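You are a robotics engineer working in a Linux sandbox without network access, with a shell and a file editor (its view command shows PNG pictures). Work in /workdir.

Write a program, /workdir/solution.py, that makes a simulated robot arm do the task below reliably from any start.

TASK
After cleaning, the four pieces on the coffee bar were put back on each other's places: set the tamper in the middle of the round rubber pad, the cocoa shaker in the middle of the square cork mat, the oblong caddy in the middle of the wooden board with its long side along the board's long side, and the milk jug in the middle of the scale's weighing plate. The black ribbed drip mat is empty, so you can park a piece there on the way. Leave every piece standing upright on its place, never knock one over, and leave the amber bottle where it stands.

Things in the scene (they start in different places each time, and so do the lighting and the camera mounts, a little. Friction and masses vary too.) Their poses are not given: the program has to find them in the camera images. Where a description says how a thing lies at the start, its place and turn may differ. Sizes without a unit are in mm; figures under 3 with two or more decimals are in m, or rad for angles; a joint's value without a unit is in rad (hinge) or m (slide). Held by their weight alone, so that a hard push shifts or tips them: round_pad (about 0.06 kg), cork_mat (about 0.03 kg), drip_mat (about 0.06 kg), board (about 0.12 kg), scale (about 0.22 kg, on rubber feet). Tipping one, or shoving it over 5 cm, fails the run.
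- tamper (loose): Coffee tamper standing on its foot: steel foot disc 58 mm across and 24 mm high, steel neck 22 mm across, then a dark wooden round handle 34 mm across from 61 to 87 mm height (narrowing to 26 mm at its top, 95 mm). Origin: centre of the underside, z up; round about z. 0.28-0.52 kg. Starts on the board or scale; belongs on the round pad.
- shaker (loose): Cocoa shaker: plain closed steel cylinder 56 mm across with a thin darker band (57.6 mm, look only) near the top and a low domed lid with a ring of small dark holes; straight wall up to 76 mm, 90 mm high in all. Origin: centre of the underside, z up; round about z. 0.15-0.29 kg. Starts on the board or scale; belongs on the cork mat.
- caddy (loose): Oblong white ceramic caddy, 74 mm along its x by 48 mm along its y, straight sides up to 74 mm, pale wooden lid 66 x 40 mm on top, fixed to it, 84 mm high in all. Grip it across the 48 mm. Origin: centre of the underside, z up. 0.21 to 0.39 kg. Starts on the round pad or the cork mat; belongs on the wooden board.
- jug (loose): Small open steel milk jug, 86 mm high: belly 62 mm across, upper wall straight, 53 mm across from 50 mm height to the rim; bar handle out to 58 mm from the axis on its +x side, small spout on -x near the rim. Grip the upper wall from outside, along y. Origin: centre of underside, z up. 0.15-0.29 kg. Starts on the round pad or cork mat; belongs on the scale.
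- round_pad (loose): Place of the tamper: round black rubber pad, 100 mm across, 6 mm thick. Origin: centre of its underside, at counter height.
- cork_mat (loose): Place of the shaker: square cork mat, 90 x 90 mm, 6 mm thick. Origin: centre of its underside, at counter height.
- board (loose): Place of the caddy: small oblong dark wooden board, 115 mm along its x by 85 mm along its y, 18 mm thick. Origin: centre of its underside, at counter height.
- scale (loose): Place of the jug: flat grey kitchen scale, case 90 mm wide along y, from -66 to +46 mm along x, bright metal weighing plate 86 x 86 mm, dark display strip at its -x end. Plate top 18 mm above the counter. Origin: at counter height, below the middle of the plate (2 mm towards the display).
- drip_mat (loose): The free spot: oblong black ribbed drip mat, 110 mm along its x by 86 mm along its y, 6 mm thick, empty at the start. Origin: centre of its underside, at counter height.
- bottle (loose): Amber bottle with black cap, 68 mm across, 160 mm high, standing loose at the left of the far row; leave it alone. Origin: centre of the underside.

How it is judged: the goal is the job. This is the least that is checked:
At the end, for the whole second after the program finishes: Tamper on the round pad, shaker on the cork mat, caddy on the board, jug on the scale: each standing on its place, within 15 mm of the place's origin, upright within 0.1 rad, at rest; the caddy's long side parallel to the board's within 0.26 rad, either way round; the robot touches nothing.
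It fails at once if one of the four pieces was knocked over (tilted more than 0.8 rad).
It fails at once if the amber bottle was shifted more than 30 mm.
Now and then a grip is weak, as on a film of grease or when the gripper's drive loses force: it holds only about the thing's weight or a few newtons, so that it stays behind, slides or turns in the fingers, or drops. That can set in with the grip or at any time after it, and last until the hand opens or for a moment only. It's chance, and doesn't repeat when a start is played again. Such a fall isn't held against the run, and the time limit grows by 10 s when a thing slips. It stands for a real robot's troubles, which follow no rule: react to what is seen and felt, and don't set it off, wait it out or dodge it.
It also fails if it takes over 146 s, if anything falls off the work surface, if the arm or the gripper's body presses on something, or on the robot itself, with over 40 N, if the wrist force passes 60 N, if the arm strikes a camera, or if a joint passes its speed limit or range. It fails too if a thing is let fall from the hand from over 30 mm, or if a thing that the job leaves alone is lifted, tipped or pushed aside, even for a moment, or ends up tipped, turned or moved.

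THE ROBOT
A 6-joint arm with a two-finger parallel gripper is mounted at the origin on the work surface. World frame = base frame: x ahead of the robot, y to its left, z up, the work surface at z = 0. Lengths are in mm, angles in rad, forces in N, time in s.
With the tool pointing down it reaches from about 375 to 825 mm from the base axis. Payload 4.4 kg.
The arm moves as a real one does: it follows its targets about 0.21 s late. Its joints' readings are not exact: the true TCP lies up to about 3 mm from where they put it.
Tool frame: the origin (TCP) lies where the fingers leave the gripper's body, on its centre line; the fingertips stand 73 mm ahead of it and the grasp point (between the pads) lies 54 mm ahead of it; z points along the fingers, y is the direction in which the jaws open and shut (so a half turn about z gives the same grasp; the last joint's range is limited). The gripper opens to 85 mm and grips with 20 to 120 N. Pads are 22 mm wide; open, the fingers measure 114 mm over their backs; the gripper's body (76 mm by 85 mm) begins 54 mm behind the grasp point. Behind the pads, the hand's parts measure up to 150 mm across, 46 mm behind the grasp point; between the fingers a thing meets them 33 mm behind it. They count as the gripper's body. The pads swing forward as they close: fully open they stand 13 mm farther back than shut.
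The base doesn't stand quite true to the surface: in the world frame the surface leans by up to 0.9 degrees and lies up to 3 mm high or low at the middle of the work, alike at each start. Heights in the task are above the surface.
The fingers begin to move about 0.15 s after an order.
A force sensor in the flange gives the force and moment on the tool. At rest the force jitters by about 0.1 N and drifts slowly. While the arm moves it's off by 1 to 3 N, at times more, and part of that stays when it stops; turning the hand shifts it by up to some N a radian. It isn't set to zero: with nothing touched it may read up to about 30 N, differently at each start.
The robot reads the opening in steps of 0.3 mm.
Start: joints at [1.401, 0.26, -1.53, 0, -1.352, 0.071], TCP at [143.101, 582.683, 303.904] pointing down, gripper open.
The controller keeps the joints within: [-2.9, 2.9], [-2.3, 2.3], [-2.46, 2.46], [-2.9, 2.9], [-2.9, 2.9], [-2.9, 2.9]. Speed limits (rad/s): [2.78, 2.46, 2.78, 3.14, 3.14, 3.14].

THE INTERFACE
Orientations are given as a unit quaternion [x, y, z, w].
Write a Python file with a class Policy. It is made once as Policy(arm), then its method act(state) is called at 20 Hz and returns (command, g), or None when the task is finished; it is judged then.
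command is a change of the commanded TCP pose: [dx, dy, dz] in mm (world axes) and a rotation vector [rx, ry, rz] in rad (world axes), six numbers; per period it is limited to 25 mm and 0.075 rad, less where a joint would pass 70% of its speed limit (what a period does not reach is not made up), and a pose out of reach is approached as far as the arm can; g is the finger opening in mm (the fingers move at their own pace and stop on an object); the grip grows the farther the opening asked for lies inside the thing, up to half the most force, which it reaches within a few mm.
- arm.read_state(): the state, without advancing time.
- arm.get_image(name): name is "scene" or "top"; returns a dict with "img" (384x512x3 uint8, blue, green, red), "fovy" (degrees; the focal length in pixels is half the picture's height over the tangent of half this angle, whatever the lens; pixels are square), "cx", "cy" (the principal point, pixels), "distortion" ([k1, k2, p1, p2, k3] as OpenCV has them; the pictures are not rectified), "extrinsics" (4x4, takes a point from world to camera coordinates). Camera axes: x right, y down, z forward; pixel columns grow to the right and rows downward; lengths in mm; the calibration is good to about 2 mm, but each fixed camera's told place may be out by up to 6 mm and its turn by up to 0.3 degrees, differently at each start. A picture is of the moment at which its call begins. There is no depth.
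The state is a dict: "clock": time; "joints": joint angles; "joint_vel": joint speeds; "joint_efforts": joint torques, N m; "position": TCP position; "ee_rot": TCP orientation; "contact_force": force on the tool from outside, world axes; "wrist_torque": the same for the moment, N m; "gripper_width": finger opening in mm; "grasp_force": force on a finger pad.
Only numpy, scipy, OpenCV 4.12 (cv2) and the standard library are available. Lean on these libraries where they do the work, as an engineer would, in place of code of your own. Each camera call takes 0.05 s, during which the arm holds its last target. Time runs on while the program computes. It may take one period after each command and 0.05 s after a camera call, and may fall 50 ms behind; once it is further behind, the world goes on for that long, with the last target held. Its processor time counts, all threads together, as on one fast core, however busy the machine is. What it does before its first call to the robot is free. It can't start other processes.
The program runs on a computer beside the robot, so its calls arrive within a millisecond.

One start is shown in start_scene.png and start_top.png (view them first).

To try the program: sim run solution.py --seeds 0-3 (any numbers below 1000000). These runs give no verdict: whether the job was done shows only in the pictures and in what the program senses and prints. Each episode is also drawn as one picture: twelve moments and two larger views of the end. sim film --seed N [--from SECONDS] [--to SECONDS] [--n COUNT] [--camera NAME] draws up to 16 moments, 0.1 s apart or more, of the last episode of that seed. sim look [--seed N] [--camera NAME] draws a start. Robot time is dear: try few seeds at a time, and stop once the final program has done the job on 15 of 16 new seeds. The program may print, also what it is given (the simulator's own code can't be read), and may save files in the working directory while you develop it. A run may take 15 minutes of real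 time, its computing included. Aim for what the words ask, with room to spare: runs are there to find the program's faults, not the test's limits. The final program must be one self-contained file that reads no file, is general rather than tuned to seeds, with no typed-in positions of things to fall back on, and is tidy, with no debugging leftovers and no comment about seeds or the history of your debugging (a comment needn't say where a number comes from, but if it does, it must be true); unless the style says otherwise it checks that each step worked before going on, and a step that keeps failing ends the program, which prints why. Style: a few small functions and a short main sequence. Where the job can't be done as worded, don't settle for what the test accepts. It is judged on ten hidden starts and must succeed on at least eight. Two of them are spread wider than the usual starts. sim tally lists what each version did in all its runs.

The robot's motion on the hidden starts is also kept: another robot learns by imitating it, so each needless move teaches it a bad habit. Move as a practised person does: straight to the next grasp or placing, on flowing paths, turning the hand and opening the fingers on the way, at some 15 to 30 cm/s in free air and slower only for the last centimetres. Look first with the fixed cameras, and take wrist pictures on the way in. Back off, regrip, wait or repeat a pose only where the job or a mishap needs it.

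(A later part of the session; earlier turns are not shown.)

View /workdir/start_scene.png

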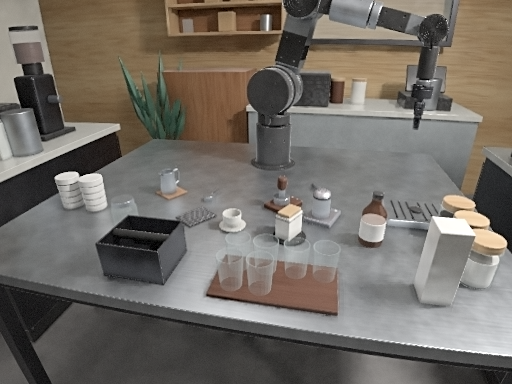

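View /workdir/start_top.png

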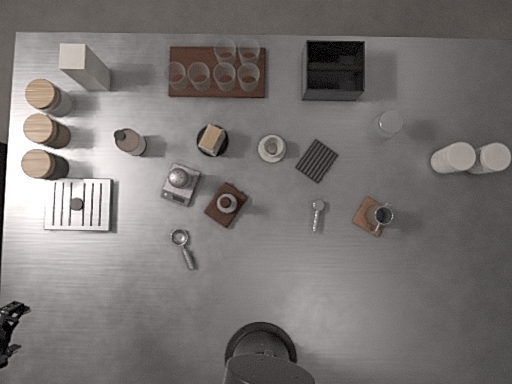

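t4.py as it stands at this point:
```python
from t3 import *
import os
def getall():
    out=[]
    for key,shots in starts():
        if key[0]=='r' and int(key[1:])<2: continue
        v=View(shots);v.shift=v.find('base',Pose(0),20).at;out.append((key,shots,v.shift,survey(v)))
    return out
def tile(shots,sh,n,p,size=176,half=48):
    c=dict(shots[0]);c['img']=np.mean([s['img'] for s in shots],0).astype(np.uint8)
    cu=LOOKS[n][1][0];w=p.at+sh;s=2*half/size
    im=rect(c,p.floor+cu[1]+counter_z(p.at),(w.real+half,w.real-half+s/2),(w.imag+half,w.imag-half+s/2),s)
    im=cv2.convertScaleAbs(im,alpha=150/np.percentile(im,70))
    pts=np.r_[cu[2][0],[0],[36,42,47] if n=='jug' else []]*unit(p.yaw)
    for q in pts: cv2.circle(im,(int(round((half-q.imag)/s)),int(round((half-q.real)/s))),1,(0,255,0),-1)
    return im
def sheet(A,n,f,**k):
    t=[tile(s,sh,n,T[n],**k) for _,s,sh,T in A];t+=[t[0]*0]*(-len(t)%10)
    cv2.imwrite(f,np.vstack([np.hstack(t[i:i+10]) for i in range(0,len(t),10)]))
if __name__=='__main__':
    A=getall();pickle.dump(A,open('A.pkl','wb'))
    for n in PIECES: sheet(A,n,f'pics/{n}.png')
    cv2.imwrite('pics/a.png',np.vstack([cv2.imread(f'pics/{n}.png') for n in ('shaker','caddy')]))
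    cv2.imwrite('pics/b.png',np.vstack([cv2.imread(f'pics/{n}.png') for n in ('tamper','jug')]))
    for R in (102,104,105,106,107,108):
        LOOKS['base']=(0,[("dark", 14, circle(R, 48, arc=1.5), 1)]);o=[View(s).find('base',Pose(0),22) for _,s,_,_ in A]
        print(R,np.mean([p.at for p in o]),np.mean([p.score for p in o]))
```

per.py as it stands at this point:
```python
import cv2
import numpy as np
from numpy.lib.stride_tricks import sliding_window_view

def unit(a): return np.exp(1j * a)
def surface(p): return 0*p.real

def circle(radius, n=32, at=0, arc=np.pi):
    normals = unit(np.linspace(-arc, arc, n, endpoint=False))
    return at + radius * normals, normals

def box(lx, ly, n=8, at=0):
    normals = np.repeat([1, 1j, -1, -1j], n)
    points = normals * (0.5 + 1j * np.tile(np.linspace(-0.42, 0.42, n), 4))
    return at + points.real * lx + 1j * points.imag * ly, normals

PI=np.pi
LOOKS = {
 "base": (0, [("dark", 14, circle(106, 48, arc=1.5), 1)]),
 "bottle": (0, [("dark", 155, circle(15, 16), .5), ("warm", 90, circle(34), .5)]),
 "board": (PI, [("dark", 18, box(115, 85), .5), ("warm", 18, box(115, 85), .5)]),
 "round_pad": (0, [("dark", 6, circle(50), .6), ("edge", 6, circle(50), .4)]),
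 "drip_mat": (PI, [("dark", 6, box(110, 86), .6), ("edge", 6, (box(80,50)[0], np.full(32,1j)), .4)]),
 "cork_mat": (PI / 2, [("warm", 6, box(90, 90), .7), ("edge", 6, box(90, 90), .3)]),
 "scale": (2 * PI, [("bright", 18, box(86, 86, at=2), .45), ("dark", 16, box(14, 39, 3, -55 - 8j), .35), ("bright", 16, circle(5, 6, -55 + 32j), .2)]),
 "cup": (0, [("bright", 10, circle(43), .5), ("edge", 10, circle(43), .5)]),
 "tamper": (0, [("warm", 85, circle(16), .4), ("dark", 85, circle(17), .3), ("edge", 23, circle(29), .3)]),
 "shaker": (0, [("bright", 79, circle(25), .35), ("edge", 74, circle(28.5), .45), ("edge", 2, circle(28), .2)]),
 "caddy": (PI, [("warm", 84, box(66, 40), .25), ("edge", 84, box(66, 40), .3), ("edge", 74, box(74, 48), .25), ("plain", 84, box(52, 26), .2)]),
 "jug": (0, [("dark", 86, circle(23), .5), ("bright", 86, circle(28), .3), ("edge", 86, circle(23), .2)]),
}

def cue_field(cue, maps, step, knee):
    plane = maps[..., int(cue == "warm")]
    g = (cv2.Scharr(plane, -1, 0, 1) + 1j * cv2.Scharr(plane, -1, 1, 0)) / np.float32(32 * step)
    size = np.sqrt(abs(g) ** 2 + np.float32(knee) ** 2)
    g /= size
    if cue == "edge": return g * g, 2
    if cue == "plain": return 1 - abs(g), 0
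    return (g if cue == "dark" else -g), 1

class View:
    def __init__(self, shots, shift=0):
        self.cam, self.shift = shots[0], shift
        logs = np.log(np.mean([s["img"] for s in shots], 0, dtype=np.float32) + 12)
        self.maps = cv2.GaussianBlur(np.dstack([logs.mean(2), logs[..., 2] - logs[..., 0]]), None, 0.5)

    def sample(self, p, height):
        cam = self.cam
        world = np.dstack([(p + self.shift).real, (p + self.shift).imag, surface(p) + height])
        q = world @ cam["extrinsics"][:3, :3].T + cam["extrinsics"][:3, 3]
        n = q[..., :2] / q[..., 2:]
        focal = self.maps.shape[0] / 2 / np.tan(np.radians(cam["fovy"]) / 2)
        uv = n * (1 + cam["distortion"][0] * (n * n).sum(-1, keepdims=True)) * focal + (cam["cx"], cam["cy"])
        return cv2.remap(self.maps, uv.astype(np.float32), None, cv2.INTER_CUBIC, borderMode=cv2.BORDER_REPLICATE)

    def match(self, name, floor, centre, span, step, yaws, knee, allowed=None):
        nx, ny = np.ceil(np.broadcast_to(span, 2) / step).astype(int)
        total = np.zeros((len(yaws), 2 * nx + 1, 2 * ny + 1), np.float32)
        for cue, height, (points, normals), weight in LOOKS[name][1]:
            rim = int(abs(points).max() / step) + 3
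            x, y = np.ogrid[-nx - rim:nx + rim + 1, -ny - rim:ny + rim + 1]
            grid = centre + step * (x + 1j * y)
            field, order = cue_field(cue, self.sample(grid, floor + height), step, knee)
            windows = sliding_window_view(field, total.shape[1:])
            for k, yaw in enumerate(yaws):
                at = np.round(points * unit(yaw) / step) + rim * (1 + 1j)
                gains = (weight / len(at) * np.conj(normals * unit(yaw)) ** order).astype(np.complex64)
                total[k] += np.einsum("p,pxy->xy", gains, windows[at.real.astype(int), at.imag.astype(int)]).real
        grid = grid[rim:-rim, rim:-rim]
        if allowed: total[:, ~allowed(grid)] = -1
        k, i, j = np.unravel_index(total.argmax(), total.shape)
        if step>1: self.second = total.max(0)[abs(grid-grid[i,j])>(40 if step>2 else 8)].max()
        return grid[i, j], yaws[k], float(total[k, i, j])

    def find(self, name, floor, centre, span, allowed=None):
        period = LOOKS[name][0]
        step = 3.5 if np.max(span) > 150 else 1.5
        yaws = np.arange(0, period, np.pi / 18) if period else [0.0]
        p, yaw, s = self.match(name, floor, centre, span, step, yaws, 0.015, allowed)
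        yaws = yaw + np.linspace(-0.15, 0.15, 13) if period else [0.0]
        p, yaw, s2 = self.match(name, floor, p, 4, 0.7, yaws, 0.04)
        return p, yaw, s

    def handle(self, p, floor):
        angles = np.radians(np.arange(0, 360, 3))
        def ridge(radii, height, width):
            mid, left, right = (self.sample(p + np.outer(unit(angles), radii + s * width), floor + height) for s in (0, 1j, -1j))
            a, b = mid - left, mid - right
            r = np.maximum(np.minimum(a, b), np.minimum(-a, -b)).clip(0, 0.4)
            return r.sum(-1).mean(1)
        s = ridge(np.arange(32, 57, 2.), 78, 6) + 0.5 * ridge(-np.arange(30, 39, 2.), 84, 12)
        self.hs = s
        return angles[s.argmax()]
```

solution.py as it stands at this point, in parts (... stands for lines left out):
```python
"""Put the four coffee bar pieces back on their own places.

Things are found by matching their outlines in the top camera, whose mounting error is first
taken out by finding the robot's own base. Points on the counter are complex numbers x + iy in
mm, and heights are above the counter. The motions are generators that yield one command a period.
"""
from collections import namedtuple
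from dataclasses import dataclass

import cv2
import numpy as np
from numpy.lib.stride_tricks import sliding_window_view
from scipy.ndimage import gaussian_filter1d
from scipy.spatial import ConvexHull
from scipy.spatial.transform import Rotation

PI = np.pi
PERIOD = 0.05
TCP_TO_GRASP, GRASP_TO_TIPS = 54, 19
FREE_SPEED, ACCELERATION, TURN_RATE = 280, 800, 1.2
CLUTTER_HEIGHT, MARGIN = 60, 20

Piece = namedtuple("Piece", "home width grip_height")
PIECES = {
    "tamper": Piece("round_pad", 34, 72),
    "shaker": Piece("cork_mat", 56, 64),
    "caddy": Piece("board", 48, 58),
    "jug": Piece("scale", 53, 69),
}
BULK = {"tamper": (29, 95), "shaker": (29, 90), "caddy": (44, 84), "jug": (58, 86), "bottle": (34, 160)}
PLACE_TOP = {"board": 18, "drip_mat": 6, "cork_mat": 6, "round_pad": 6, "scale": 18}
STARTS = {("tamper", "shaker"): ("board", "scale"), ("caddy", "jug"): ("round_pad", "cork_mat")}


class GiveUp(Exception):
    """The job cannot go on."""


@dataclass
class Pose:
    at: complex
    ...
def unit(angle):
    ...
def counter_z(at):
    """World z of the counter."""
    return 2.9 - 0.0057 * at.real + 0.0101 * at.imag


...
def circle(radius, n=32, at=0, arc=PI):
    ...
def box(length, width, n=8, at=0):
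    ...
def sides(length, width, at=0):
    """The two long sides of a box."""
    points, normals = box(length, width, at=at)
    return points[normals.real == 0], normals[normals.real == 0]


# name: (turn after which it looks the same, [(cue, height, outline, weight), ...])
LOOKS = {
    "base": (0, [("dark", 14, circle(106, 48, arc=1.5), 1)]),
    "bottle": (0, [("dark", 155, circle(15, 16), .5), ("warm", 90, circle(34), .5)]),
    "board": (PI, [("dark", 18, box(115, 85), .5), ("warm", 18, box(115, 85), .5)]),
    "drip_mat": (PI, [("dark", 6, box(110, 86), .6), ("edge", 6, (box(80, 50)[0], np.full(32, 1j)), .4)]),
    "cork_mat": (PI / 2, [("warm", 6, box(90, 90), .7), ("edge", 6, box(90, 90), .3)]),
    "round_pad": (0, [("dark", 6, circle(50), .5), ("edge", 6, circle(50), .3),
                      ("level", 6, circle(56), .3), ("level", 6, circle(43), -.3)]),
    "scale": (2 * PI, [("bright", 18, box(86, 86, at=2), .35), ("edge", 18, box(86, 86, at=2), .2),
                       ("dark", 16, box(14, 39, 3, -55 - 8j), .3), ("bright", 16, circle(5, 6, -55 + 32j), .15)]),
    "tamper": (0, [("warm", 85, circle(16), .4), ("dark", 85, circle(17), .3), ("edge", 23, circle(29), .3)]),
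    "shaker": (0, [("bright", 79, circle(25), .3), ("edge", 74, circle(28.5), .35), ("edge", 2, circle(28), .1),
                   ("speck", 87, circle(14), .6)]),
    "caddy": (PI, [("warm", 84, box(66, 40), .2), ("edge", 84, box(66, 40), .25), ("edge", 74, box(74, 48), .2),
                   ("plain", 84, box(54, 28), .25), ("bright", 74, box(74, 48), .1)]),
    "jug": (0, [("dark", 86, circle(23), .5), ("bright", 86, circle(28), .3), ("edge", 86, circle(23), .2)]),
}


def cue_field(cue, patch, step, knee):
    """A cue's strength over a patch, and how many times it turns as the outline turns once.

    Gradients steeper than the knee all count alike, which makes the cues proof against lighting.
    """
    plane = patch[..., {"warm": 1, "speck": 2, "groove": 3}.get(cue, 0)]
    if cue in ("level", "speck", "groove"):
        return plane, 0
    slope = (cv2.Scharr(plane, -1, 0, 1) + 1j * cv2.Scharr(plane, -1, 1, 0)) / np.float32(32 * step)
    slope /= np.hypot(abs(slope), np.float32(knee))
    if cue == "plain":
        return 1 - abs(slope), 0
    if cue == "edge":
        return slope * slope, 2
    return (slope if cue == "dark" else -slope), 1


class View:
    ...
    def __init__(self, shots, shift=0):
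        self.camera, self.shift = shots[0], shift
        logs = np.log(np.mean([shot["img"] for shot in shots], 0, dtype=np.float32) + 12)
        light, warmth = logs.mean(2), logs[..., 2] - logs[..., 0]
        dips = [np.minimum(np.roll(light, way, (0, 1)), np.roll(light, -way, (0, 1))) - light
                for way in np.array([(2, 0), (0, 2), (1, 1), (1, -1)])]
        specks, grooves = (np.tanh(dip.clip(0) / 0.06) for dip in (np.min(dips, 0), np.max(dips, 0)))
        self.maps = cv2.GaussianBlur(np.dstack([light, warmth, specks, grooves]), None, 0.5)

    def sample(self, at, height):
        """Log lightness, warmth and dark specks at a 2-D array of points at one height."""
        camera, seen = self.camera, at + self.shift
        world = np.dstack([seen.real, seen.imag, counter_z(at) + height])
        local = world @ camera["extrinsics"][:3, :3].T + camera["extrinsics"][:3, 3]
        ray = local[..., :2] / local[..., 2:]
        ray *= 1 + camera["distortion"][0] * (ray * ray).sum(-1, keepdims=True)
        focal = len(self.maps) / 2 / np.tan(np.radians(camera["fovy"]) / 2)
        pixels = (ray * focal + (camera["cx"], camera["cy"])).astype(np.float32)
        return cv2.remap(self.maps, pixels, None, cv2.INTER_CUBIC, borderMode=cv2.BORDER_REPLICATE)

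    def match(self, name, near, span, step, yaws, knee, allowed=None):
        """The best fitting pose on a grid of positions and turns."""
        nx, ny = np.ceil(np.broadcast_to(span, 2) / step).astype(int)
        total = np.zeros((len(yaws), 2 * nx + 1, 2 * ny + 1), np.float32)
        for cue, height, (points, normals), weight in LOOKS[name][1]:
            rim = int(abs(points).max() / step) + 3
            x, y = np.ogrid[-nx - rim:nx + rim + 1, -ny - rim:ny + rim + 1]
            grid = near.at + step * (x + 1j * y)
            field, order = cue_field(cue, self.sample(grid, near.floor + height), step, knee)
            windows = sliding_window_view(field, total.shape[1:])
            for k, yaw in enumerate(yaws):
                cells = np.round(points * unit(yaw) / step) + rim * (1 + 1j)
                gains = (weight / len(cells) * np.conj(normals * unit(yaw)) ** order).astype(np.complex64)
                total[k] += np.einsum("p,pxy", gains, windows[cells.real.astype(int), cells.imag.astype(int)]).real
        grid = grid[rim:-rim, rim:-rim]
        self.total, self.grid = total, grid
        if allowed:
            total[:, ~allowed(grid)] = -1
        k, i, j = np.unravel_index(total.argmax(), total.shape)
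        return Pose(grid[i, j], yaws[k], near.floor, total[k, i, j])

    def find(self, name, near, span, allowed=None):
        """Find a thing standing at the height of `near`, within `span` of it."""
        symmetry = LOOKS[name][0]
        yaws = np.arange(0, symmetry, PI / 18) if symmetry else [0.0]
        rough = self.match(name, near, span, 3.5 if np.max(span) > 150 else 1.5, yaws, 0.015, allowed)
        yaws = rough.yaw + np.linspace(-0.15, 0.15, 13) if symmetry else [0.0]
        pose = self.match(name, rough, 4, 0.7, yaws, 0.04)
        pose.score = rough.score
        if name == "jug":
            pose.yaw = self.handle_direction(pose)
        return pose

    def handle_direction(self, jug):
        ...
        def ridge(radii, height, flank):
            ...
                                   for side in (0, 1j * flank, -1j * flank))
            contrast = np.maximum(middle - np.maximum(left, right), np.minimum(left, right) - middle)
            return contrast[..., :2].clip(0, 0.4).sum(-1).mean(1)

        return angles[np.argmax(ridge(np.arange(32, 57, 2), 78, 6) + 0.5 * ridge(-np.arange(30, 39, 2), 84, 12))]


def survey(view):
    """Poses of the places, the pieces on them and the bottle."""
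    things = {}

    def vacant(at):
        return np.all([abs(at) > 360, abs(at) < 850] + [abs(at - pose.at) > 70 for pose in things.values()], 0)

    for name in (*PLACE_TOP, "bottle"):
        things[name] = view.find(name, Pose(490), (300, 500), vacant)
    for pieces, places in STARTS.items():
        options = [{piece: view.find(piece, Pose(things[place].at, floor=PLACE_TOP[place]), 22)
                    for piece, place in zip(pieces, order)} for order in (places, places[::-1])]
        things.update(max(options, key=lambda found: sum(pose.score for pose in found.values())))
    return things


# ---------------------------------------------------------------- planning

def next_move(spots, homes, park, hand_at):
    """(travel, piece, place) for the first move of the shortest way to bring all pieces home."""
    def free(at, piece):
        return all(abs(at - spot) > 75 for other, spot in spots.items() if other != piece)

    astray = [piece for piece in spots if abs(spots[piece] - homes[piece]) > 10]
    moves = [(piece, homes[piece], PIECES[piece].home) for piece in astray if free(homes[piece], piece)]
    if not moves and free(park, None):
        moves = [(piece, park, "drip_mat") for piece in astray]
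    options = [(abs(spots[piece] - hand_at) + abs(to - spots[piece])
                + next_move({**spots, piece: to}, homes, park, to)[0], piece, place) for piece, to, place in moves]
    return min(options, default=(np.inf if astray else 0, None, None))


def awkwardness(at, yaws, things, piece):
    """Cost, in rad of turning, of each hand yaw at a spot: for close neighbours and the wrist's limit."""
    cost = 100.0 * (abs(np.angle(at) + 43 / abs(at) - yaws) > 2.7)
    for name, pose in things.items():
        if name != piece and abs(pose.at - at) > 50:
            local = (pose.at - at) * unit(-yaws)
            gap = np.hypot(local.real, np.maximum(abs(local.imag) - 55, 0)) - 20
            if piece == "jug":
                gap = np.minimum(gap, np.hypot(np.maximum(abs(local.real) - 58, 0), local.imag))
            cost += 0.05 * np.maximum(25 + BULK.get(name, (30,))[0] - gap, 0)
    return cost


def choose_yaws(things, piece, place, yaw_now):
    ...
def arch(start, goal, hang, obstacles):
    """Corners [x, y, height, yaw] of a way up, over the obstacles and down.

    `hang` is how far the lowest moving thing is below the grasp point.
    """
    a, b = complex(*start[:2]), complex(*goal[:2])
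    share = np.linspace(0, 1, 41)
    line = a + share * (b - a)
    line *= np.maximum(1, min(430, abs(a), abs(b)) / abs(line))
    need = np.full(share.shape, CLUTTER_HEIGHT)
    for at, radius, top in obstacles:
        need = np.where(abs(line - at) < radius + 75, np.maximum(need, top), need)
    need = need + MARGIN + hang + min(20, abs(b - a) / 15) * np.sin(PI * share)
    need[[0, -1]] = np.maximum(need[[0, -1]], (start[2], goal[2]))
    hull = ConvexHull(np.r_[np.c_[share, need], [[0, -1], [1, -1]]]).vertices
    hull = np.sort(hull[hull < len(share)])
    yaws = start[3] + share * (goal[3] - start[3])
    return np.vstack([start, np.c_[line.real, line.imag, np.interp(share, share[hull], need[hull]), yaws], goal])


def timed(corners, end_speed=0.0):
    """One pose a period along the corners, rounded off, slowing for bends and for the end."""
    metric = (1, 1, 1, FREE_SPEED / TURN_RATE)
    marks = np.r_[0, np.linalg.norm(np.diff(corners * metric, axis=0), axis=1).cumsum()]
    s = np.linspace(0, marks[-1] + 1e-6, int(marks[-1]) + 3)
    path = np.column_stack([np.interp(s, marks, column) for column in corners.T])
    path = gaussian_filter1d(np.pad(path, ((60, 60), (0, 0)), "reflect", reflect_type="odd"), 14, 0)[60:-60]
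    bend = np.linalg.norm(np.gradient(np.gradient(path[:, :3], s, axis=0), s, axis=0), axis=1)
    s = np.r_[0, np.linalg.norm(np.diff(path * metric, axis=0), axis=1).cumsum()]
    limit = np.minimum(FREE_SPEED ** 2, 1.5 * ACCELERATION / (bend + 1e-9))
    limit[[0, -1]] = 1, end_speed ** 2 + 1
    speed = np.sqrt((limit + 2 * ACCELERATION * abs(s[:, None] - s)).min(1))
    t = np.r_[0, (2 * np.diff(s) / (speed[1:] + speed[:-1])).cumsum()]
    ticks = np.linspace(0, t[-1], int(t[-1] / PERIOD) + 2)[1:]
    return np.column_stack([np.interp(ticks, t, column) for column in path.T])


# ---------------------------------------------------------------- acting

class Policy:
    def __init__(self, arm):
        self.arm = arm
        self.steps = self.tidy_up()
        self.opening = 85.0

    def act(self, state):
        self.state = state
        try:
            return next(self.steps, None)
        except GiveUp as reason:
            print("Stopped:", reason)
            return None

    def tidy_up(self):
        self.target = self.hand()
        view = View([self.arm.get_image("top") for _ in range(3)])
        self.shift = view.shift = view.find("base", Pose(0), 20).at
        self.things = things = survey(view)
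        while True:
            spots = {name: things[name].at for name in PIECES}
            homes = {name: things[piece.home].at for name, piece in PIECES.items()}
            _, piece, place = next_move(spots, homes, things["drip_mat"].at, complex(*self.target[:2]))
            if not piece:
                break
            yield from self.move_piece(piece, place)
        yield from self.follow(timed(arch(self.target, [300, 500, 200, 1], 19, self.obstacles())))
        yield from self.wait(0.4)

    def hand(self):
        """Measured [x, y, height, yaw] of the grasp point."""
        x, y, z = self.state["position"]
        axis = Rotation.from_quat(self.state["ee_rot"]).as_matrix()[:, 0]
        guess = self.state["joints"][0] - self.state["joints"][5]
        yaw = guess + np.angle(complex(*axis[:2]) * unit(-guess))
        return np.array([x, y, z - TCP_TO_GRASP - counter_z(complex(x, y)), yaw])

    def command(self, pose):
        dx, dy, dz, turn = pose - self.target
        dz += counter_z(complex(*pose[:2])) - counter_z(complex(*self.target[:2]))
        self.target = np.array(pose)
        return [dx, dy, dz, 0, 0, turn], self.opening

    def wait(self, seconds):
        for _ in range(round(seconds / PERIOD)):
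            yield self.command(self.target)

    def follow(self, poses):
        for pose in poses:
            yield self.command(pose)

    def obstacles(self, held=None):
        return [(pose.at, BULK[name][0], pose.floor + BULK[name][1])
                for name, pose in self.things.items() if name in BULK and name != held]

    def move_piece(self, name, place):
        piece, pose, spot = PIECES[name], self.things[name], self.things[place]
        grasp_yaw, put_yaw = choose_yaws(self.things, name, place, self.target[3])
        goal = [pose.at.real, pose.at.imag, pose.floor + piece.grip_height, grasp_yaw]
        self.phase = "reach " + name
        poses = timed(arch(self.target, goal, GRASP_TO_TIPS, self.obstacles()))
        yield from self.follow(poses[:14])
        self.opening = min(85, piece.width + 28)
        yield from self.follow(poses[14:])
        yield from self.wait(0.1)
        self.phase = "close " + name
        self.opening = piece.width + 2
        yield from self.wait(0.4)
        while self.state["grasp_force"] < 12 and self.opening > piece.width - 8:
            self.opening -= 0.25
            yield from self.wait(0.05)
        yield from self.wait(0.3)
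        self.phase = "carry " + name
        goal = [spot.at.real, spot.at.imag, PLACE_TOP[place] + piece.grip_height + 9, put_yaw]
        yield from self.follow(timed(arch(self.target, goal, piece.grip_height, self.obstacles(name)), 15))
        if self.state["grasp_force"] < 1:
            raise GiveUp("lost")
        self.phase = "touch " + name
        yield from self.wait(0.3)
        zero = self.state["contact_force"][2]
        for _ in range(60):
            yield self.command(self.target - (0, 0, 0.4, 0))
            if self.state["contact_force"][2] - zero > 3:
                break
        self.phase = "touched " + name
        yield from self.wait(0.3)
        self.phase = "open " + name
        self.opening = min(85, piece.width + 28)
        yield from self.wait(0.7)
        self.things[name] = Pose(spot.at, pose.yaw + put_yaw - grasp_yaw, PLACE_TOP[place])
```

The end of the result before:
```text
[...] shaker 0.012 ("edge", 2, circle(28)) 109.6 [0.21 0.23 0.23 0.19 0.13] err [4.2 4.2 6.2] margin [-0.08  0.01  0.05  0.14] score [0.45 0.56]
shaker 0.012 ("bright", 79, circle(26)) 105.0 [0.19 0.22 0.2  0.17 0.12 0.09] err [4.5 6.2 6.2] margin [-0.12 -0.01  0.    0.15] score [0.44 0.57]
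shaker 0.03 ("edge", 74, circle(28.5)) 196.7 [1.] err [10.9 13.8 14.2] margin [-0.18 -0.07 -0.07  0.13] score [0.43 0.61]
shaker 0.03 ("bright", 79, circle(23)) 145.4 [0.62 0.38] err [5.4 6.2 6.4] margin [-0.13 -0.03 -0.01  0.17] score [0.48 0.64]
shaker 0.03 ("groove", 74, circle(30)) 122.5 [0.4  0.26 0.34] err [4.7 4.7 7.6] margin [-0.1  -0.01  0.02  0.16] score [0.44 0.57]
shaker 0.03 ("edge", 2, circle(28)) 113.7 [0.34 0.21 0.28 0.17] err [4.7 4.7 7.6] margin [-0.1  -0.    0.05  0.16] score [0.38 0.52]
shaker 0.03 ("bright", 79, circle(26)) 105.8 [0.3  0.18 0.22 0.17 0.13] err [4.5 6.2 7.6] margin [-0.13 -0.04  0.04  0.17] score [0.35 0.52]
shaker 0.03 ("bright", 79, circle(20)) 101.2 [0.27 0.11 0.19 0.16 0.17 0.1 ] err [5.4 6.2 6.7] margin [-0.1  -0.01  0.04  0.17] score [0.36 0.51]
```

```bash
cd /workdir; python3 - <<'E'
import re
s=open('solution.py').read()
def sub(a,b,new):
    global s
    i=s.index(a);j=s.index(b,i) if b else len(s);s=s[:i]+new+s[j:]
def rep(a,b):
    global s
    assert a in s,a
    s=s.replace(a,b)
sub('PI = np.pi','BULK =','''PI = np.pi
PERIOD = 0.05
TCP_TO_GRASP, GRASP_TO_TIPS = 54, 19
FREE_SPEED, CREEP_SPEED, TURN_RATE = 280, 12, 1.2
ACCELERATION, LANDING_DECELERATION = 800, 300
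CLUTTER_HEIGHT, MARGIN = 60, 20     # the cup and the spoons are lower than this; room left above things
SQUEEZE = 1.0                       # mm asked inside a piece: a light grip that gives way on hard contact
IN_PLACE, ALIGNED = 8, 0.13
MOST_TRIES = 6

Piece = namedtuple("Piece", "home width grip_height")
PIECES = {
    "tamper": Piece("round_pad", 33.4, 71),
    "shaker": Piece("cork_mat", 56.0, 62),
    "caddy": Piece("board", 48.7, 57),
    "jug": Piece("scale", 55.9, 70),
}
# Radius and height of what must be passed over.
''')
rep('"""World z of the counter."""','"""World z of the counter, which leans a little against the base (measured by touch)."""')
rep('("dark", 14, circle(106','("dark", 0, circle(106')
sub('    "shaker": (0, [','    "jug": (0','''    "shaker": (0, [("bright", 79, circle(23), .2), ("edge", 74, circle(28.5), .23), ("edge", 2, circle(28), .14),
                   ("groove", 74, circle(30), .23), ("groove", 87, circle(14), .2)]),
    "caddy": (PI, [("edge", 84, box(66, 40), .24), ("warm", 84, box(66, 40), .08), ("plain", 84, box(56, 30), .12),
                   ("edge", 74, box(74, 48), .2), ("bright", 74, box(74, 48), .2), ("edge", 2, box(74, 48), .16)]),
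''')
rep('''("edge", 86, circle(23), .2)]),
''','''("edge", 86, circle(23), .2)]),
    "handle": (2 * PI, [("edge", 80, sides(12, 7, 36), .27), ("edge", 80, sides(28, 7, 44), .27),
                        ("edge", 80, sides(28, 12, 44), .18), ("warm", 84, box(10, 17, 4, -34), -.16),
                        ("bright", 84, box(10, 17, 4, -34), .12)]),
''')
rep('"speck": 2, "groove": 3','"groove": 2');rep('("level", "speck", "groove")','("level", "groove")')
sub('        specks, grooves','\n    def sample','''        grooves = np.tanh(np.max(dips, 0).clip(0) / 0.06)
        self.maps = cv2.GaussianBlur(np.dstack([light, warmth, grooves]), None, 0.5)
''')
rep("warmth and dark specks","warmth and thin dark marks")
rep("        self.total, self.grid = total, grid\n","")
rep("0.015, allowed","0.013, allowed");rep("yaws, 0.04)","yaws, 0.025)")
sub('            pose.yaw = self.handle','\ndef survey','''            pose.yaw = self.match("handle", pose, 0, 0.7, np.arange(0, 2 * PI, PI / 45), 0.015).yaw
        return pose

    def hides(self, hand_at, at, room=0):
        """Whether the arm, with the hand over `hand_at`, may stand between the camera and `at`."""
        lens = np.linalg.inv(self.camera["extrinsics"])[:3, 3]
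        sight = at + (complex(*lens[:2]) - at) * np.linspace(0, 0.55, 12)
        nearest = hand_at * np.clip((sight / hand_at).real, 0, 1)
        return abs(sight - nearest).min() < 125 + room

''')
sub('def survey','\n# ------','''def survey(view):
    """Poses of the places, the pieces on them and the bottle."""
    things = {}

    def vacant(at):
        return np.all([abs(at) > 340, abs(at) < 850] + [abs(at - pose.at) > 70 for pose in things.values()], 0)

    for name in (*PLACE_TOP, "bottle"):
        things[name] = view.find(name, Pose(490), (300, 500), vacant)
    for pieces, places in STARTS.items():
        options = [{piece: view.find(piece, Pose(things[place].at, floor=PLACE_TOP[place]), 22)
                    for piece, place in zip(pieces, order)} for order in (places, places[::-1])]
        things.update(max(options, key=lambda found: sum(pose.score for pose in found.values())))
    return things


def floor_under(at, things):
    """Height of whatever a piece at this point stands on."""
    return max([top for place, top in PLACE_TOP.items() if abs(at - things[place].at) < 52], default=0)

''')
sub('def next_move','\ndef awkwardness','''def is_home(piece, things):
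    pose, home = things[piece], things[PIECES[piece].home]
    return abs(pose.at - home.at) < IN_PLACE and (piece != "caddy" or abs(np.sin(pose.yaw - home.yaw)) < ALIGNED)


def shortest_plan(spots, astray, hand_at):
    """(travel, [(piece, place), ...]) to bring the stray pieces home, parking one when all are blocked."""
    def free(place, piece):
        return all(abs(spots[place] - spots[other]) > 75 for other in PIECES if other != piece)

    moves = [(piece, PIECES[piece].home) for piece in astray if free(PIECES[piece].home, piece)] or [
        (piece, "drip_mat") for piece in astray
        if free("drip_mat", piece) and abs(spots[piece] - spots["drip_mat"]) > IN_PLACE]
    plans = []
    for piece, place in moves:
        left = astray if place == "drip_mat" else astray - {piece}
        travel, rest = shortest_plan({**spots, piece: spots[place]}, left, spots[place])
        travel += abs(spots[piece] - hand_at) + abs(spots[place] - spots[piece])
        plans.append((travel, [(piece, place)] + rest))
    return min(plans, default=(np.inf if astray else 0, []))

''')
rep("radius + 75","radius + 85")
rep('''    limit[[0, -1]] = 1, end_speed ** 2 + 1
''','''    limit = np.minimum(limit, end_speed ** 2 + 1 + 2 * LANDING_DECELERATION * (s[-1] - s) * (1 + (s[-1] - s) / 60))
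    limit[0] = 1
''')
sub('class Policy',None,'''class Policy:
    def __init__(self, arm):
        self.arm = arm
        self.opening = 85.0
        self.unchecked = set()      # things that were handled and have not been seen since
        self.steps = self.tidy_up()

    def act(self, state):
        self.state = state
        try:
            return next(self.steps, None)
        except GiveUp as reason:
            print("Stopped:", reason)
            return None

    def tidy_up(self):
        """The main sequence: look, move the pieces one by one, and see that they stand right."""
        self.target = self.hand()
        self.view = View([self.arm.get_image("top") for _ in range(3)])
        self.view.shift = self.view.find("base", Pose(0), 25).at
        self.things = survey(self.view)
        tries = Counter()
        while True:
            astray = {name for name in PIECES if not is_home(name, self.things)}
            if astray:
                name, place = self.next_move(astray)
                tries[name] += 1
                if tries[name] > MOST_TRIES:
                    raise GiveUp(f"the {name} is still not on its place after {MOST_TRIES} tries")
                yield from self.move_piece(name, place)
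            elif self.unchecked & set(PIECES):
                yield from self.locate(self.unchecked & set(PIECES))
            else:
                return

    def next_move(self, astray):
        spots = {name: pose.at for name, pose in self.things.items()}
        _, plan = shortest_plan(spots, astray, complex(*self.target[:2]))
        if not plan:
            raise GiveUp("the places that are needed are all blocked")
        return plan[0]

    def move_piece(self, name, place):
        """One try at moving a piece; afterwards `things` holds where it is."""
        grasp_yaw, put_yaw = choose_yaws(self.things, name, place, self.target[3])
        if not (yield from self.reach(name, grasp_yaw)) or not (yield from self.grip(name)):
            print(f"No grip on the {name}.")
            yield from self.release(name)
            yield from self.locate({name})
            return
        pose, gripped = self.things[name], self.hand()
        held = yield from self.carry(name, place, put_yaw, gripped[2] - pose.floor)
        x, y, height, yaw = self.hand()
        at = complex(x, y)
        yield from self.release(name)
        self.things[name] = Pose(at, pose.yaw + yaw - grasp_yaw, floor_under(at, self.things))
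        self.unchecked |= {name} | {other for other in PLACE_TOP if abs(self.things[other].at - pose.at) < 52}
        if not held and abs(at - pose.at) < 12 and height - gripped[2] < 45:
            print(f"The {name} stayed behind.")
            self.things[name] = pose
        elif not held:
            print(f"The {name} slipped out.")
            yield from self.locate({name}, 130)

    def reach(self, name, yaw):
        """Bring the open fingers down around a piece. False if they bump into something."""
        piece, pose = PIECES[name], self.things[name]
        poses = self.route(pose.at, pose.floor + piece.grip_height, yaw)
        calm = self.state["contact_force"][2]
        for k, step in enumerate(poses):
            if k == len(poses) // 3:
                self.opening = min(85, piece.width + 28)
            yield self.command(step)
            if self.state["contact_force"][2] - calm > 15:
                yield self.command(np.r_[step[:2], step[2] + 20, step[3]])
                return False
        yield from self.wait(0.1)
        return True

    def grip(self, name):
        """Close on a piece, using the pause to check earlier work. False if nothing firm is felt."""
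        for squeeze in (SQUEEZE, SQUEEZE + 0.6, SQUEEZE + 1.2):
            self.opening = PIECES[name].width - squeeze
            yield from self.wait(PERIOD)
            deadline = self.state["clock"] + 0.55
            self.glance()
            while self.state["clock"] < deadline:
                yield from self.wait(PERIOD)
                if self.state["grasp_force"] > 13 and self.state["gripper_width"] < self.opening + 3:
                    return True
        return False

    def carry(self, name, place, yaw, hang):
        """Take the held piece to a place and lower it until it is felt to stand. False if it is lost."""
        landing = PLACE_TOP[place] + hang
        poses = self.route(self.things[place].at, landing + 1, yaw, hang, name)
        creep = poses[-1] - np.outer(np.arange(CREEP_SPEED * PERIOD, 13, CREEP_SPEED * PERIOD), (0, 0, 1, 0))
        loads = []
        for step in poses:
            yield self.command(step)
            loads.append(self.state["contact_force"][2])
            if self.state["grasp_force"] < 0.5:
                return False
        for step in creep:
            yield self.command(step)
            gap = self.hand()[2] - landing
            if self.state["grasp_force"] < 0.5:
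                return False
            if gap < -3 or (gap < 5 and self.state["contact_force"][2] - np.median(loads) > 4):
                break
        return True

    def release(self, name):
        self.opening = min(85, PIECES[name].width + 28)
        for _ in range(30):
            yield from self.wait(PERIOD)
            if self.state["gripper_width"] > PIECES[name].width + 8:
                return
        raise GiveUp("the fingers do not open")

    def glance(self):
        """Measure again the unchecked things that the arm does not hide."""
        hand_at = complex(*self.target[:2])
        names = [name for name in self.unchecked if not self.view.hides(hand_at, self.things[name].at)]
        if names:
            self.view = View([self.arm.get_image("top")], self.view.shift)
        for name in names:
            pose = self.view.find(name, self.things[name], 12)
            if pose.score > RECOGNISED:
                self.things[name] = pose
                self.unchecked.remove(name)

    def locate(self, names, span=30):
        """Lift the hand just out of the camera's way and find pieces near where they should be."""
        here, things = complex(*self.target[:2]), self.things
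        spots = np.outer(np.arange(420, 601, 45), unit(np.linspace(-1.3, 1.3, 53))).ravel()
        spot = min(spots, key=lambda at: abs(at - here) + 1000 * sum(
            self.view.hides(at, things[name].at, span / 2 - 15) for name in names))
        yaw = self.target[3] + np.angle(spot / here)
        for step in self.route(spot, 200, yaw):
            yield self.command(step)
        yield from self.wait(0.2)
        self.view = View([self.arm.get_image("top") for _ in range(2)], self.view.shift)
        for name in names:
            others = [things[other].at for other in BULK if other != name]
            pose = self.view.find(name, things[name], span, lambda at: np.all([abs(at - p) > 45 for p in others], 0))
            pose = self.view.find(name, Pose(pose.at, floor=floor_under(pose.at, things)), 10)
            if pose.score < RECOGNISED:
                raise GiveUp(f"the {name} is not seen standing near where it was left")
            things[name] = pose
            self.unchecked.discard(name)

    def route(self, at, height, yaw, hang=GRASP_TO_TIPS, held=None):
        obstacles = [(self.things[name].at, radius, self.things[name].floor + top)
                     for name, (radius, top) in BULK.items() if name != held]
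        corners = arch(self.target, [at.real, at.imag, height, yaw], hang, obstacles)
        return timed(corners, CREEP_SPEED if held else 0)

    def hand(self):
        """Measured [x, y, height, yaw] of the grasp point, the yaw counted on past a full turn."""
        x, y, z = self.state["position"]
        axis = Rotation.from_quat(self.state["ee_rot"]).as_matrix()[:, 0]
        rough = self.state["joints"][0] - self.state["joints"][5]
        yaw = rough + np.angle(complex(*axis[:2]) * unit(-rough))
        return np.array([x, y, z - TCP_TO_GRASP - counter_z(complex(x, y)), yaw])

    def command(self, pose):
        """The order that takes the commanded grasp point to [x, y, height, yaw]."""
        dx, dy, dz, turn = pose - self.target
        dz += counter_z(complex(*pose[:2])) - counter_z(complex(*self.target[:2]))
        self.target = pose
        return [dx, dy, dz, 0, 0, turn], self.opening

    def wait(self, seconds):
        for _ in range(round(seconds / PERIOD)):
            yield self.command(self.target)
''')
rep("import namedtuple","import Counter, namedtuple")
rep("MOST_TRIES = 6\n","MOST_TRIES = 6\nRECOGNISED = 0.33\n")
open('solution.py','w').write(s)
E
export OMP_NUM_THREADS=1; python3 t4.py >/dev/null; cat > t6.py <<'E'
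from t4 import *
A=pickle.load(open('A.pkl','rb'));B=pickle.load(open('B.pkl','rb'))
print(np.mean([a[2] for a in A]))
for n in A[0][3]:
    d=np.array([abs(a[3][n].at+a[2]-b[3][n].at-b[2]) for a,b in zip(A,B)]);y=np.array([abs(np.sin(a[3][n].yaw-b[3][n].yaw)) for a,b in zip(A,B)])
    print(n,d.argsort()[-3:],np.sort(d)[-3:].round(1),y.argsort()[-3:],np.sort(y)[-3:].round(2),np.sort([a[3][n].score for a in A])[[0,1,24]].round(2))
for n in PIECES:
    o=[]
    for k,s,sh,T in A[:12]:
        p=View(s,sh).find(n,Pose(550),(150,150),lambda g:np.all([abs(g-T[m].at)>45 for m in BULK],0));o.append(f'{p.score:.2f}@{p.at:.0f}')
    print(n,o)
d=run(1);ims=[]
for n,ph,t,s in d['extra'][:9]:
    v=View([t]);h=complex(*d['log'][n-1]['target'][:2]);im=t['img'].copy()
    for x in range(300,800,20):
        for y in range(-500,500,20):
            if v.hides(h,complex(x,y)): cv2.circle(im,tuple(proj(t,[x,y,10]).astype(int)),0,(0,255,0),-1)
    ims.append(im)
cv2.imwrite('pics/b.png',np.vstack([np.hstack(ims[i:i+3]) for i in (0,3,6)]))
cv2.imwrite('pics/a.png',np.vstack([cv2.imread(f'pics/{n}.png') for n in ('shaker','jug')]))
E
python3 t6.py
```

View /workdir/pics/a.png

View /workdir/pics/b.png

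```text
(0.4145833333333335-0.1375j)
board [ 0 14 34] [0.9 0.9 1.6] [39  3 15] [0.02 0.02 0.02] [0.7  0.71 0.85]
drip_mat [ 7 39  4] [9.1 9.2 9.8] [ 7  4 25] [0.05 0.05 0.05] [0.73 0.73 0.82]
cork_mat [22 39 37] [4.5 4.6 4.6] [20  8 22] [0.05 0.07 0.07] [0.53 0.54 0.63]
round_pad [ 1  3 16] [1.8 2.3 2.9] [45 46 47] [0. 0. 0.] [0.59 0.6  0.93]
scale [15 13 30] [0.9 0.9 1.2] [17 13 46] [0.02 0.02 0.02] [0.47 0.57 0.72]
bottle [35  6 43] [0.8 2.3 6.2] [45 46 47] [0. 0. 0.] [0.45 0.51 0.69]
tamper [45  9 24] [3.  3.8 5.6] [45 46 47] [0. 0. 0.] [0.55 0.58 0.78]
shaker [19 15 34] [3.5 4.4 5.2] [45 46 47] [0. 0. 0.] [0.43 0.46 0.54]
caddy [37 31 44] [3.6 4.1 4.2] [11 10  3] [0.05 0.05 0.07] [0.35 0.37 0.56]
jug [21 33 22] [0.8 0.9 0.9] [46 44 33] [0.14 0.14 0.16] [0.57 0.69 0.87]
tamper ['0.44@666-20j', '0.48@419-14j', '0.47@673+16j', '0.50@586-57j', '0.50@584+14j', '0.55@616+34j', '0.54@542+42j', '0.46@633-123j', '0.49@677+122j', '0.58@614+13j', '0.47@628+43j', '0.45@447-7j']
shaker ['0.34@668-21j', '0.38@699-80j', '0.41@668+13j', '0.44@585-56j', '0.40@685-26j', '0.42@618+32j', '0.38@674+27j', '0.41@684-41j', '0.40@558+76j', '0.38@617+13j', '0.45@628+41j', '0.37@634-64j']
caddy ['0.35@614-105j', '0.35@686-72j', '0.34@657+20j', '0.37@576-45j', '0.33@678-16j', '0.35@604+33j', '0.32@665+21j', '0.32@672-30j', '0.34@679+123j', '0.35@621+16j', '0.34@614+44j', '0.34@630-50j']
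jug ['0.62@674-22j', '0.74@692-73j', '0.61@661+20j', '0.65@579-49j', '0.69@683-16j', '0.61@607+37j', '0.65@668+20j', '0.66@675-33j', '0.65@683+124j', '0.61@623+14j', '0.64@620+44j', '0.61@633-51j']
```

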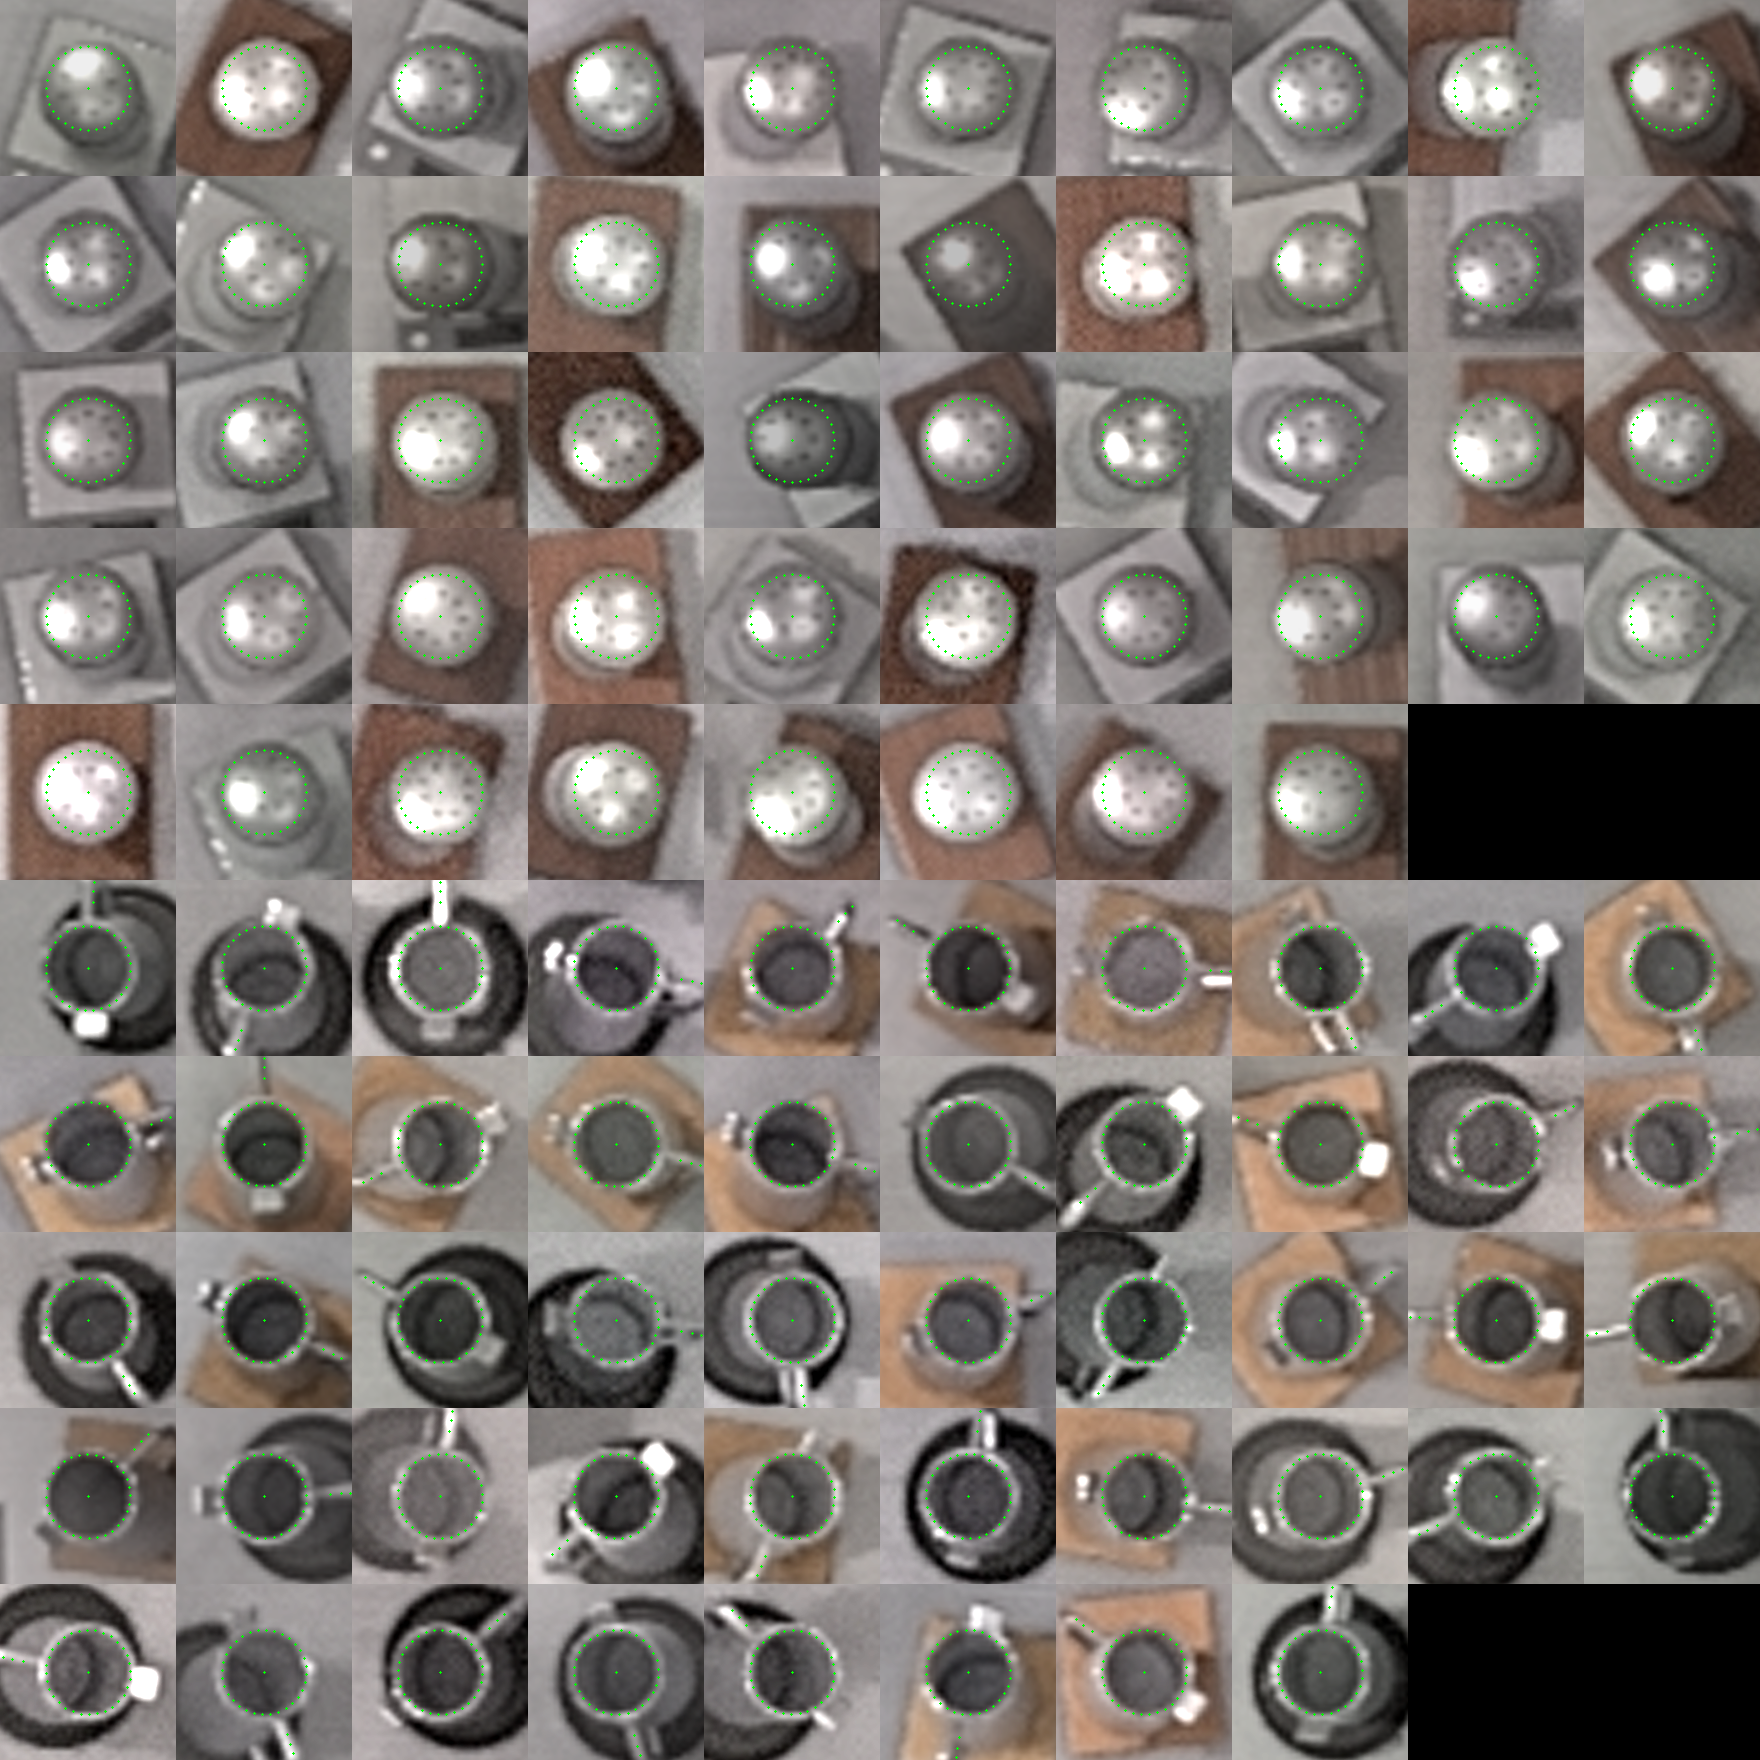

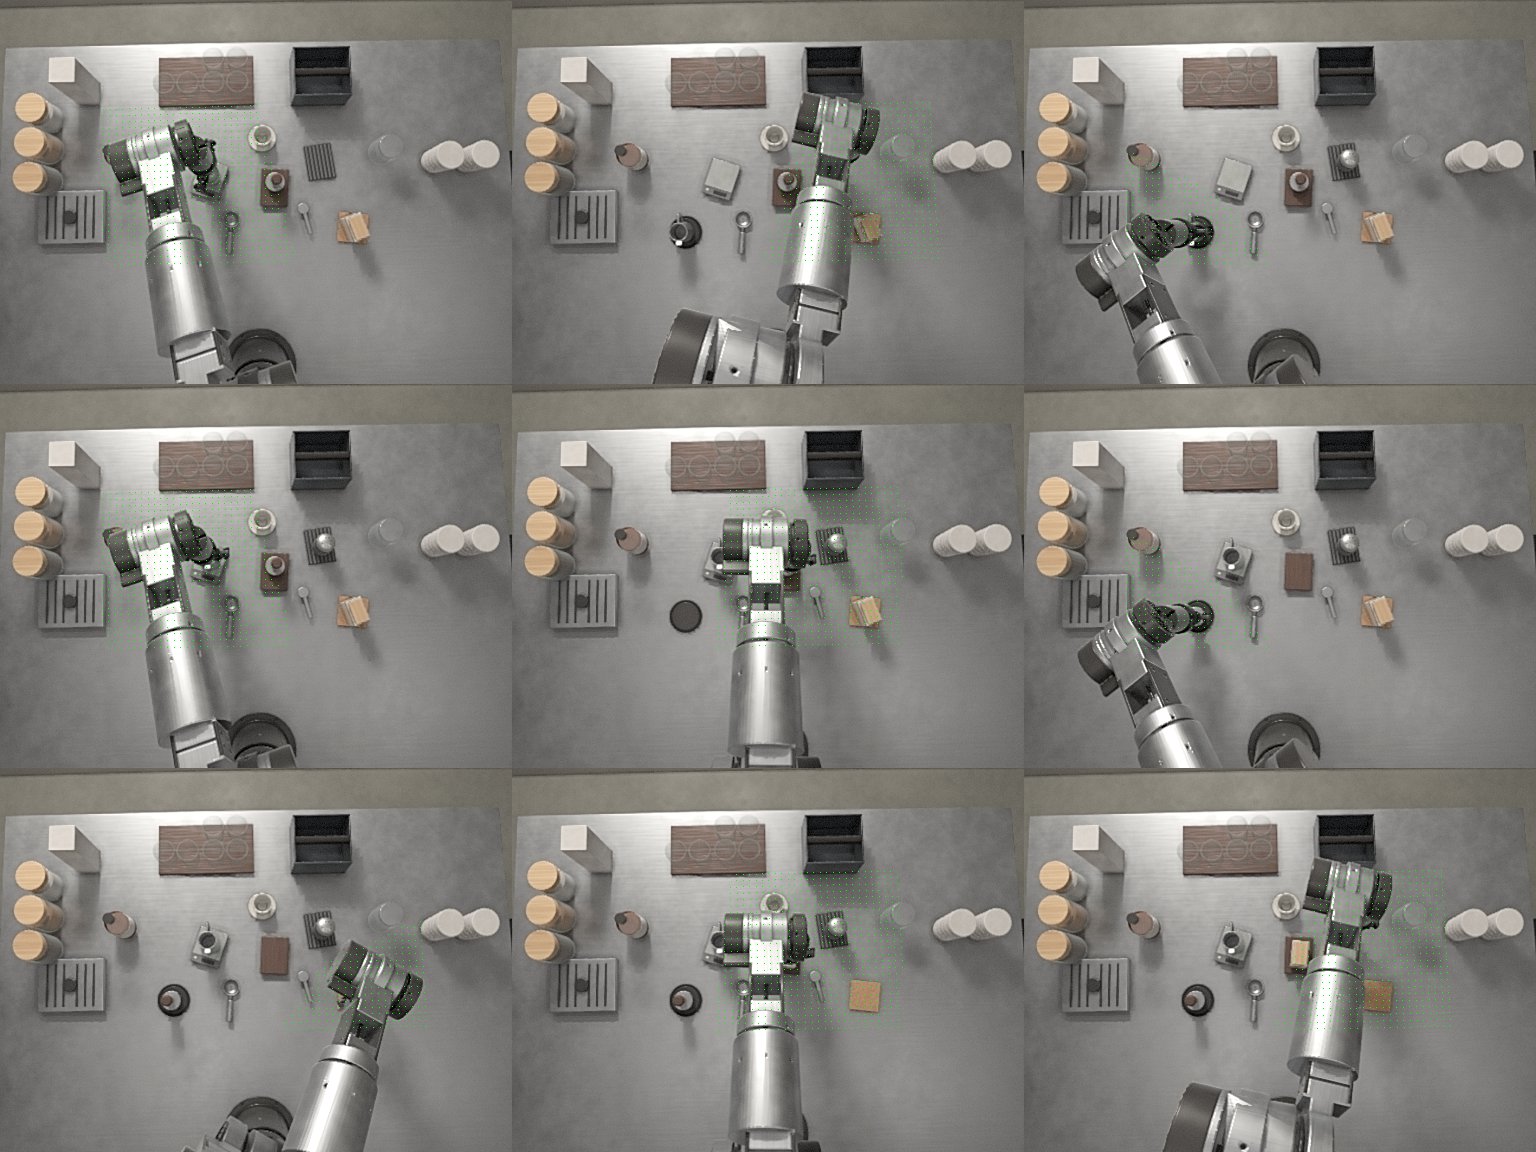

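```bash
cd /workdir; cat > ed.py <<'E'
s=open('/workdir/solution.py').read()
def sub(a,b,new):
    global s
    i=s.index(a);j=s.index(b,i) if b else len(s);s=s[:i]+new+s[j:]
def rep(a,b):
    global s
    assert s.count(a)==1,(a,s.count(a))
    s=s.replace(a,b)
def save(): open('/workdir/solution.py','w').write(s)
E
python3 - <<'E'
from ed import *
rep('''        nearest = hand_at * np.clip((sight / hand_at).real, 0, 1)
        return abs(sight - nearest).min() < 125 + room''','''        wrist = hand_at * (1 + 1j * WRIST_OFFSET / abs(hand_at))
        nearest = wrist * np.clip((sight / wrist).real, 0, 1)
        return abs(sight - nearest).min() < 120 + room''')
rep("+ 43 / abs(at)","+ WRIST_OFFSET / abs(at)")
rep("FREE_SPEED, CREEP","WRIST_OFFSET = 43                   # the arm's plane passes this far to the left of the hand\nFREE_SPEED, CREEP")
rep('''"jug": (58, 86), "bottle": (34, 160)}''','''"jug": (58, 86),
        "bottle": (34, 160), "cup": (35, CLUTTER_HEIGHT)}''')
rep('''    "board": (PI''','''    "cup": (0, [("bright", 10, circle(43), .5), ("edge", 10, circle(43), .5)]),
    "board": (PI''')
rep('(*PLACE_TOP, "bottle")','(*PLACE_TOP, "bottle", "cup")')
rep("the pieces on them and the bottle","the pieces on them, the bottle and the cup")
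rep('''("dark", 6, box(110, 86), .6), ("edge", 6, (box(80, 50)[0], np.full(32, 1j)), .4)]),''','''("dark", 6, box(110, 86), .5), ("edge", 6, sides(80, 50), .35),
                      ("level", 6, box(118, 94), .3), ("level", 6, box(104, 80), -.3)]),''')
rep('''        for _ in range(30):
            yield from self.wait(PERIOD)
''','''        yield from self.wait(PERIOD)
        self.glance()
        for _ in range(30):
            yield from self.wait(PERIOD)
''')
save()
E
(cat solution.py; echo EXTRA=0; cat tail.py) > dev.py; sim run dev.py --seeds 0,2,3,4
```

```text
seed 0: ran (49.38 s, 1.38 s of it while the program computed)
  peaks (forces smoothed over 0.04 s; joint_speed as a share of its limit): {'wrist_N': 48.63, 'joint_speed': 0.4}
  printed:
    log 2
    The tamper slipped out.
seed 2: stopped at 9.25 s: the force at the wrist passed 60 N (9.25 s, 1.42 s of it while the program computed)
  peaks (forces smoothed over 0.04 s; joint_speed as a share of its limit): {'wrist_N': 62.49, 'joint_speed': 0.22}
  printed:
    log 5
seed 3: stopped at 40.35 s: the force at the wrist passed 60 N (40.35 s, 1.24 s of it while the program computed)
  peaks (forces smoothed over 0.04 s; joint_speed as a share of its limit): {'wrist_N': 60.36, 'joint_speed': 0.32}
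  printed:
    log 4
    The caddy stayed behind.
seed 4: ran (41.52 s, 1.27 s of it while the program computed)
  peaks (forces smoothed over 0.04 s; joint_speed as a share of its limit): {'wrist_N': 54.44, 'joint_speed': 0.42}
  printed:
    log 3
    The tamper stayed behind.
seed 0 drawn, picture: /workdir/pics/film_56_0.png
seed 2 drawn, picture: /workdir/pics/film_56_2.png
seed 3 drawn, picture: /workdir/pics/film_56_3.png
seed 4 drawn, picture: /workdir/pics/film_56_4.png
4 run
```

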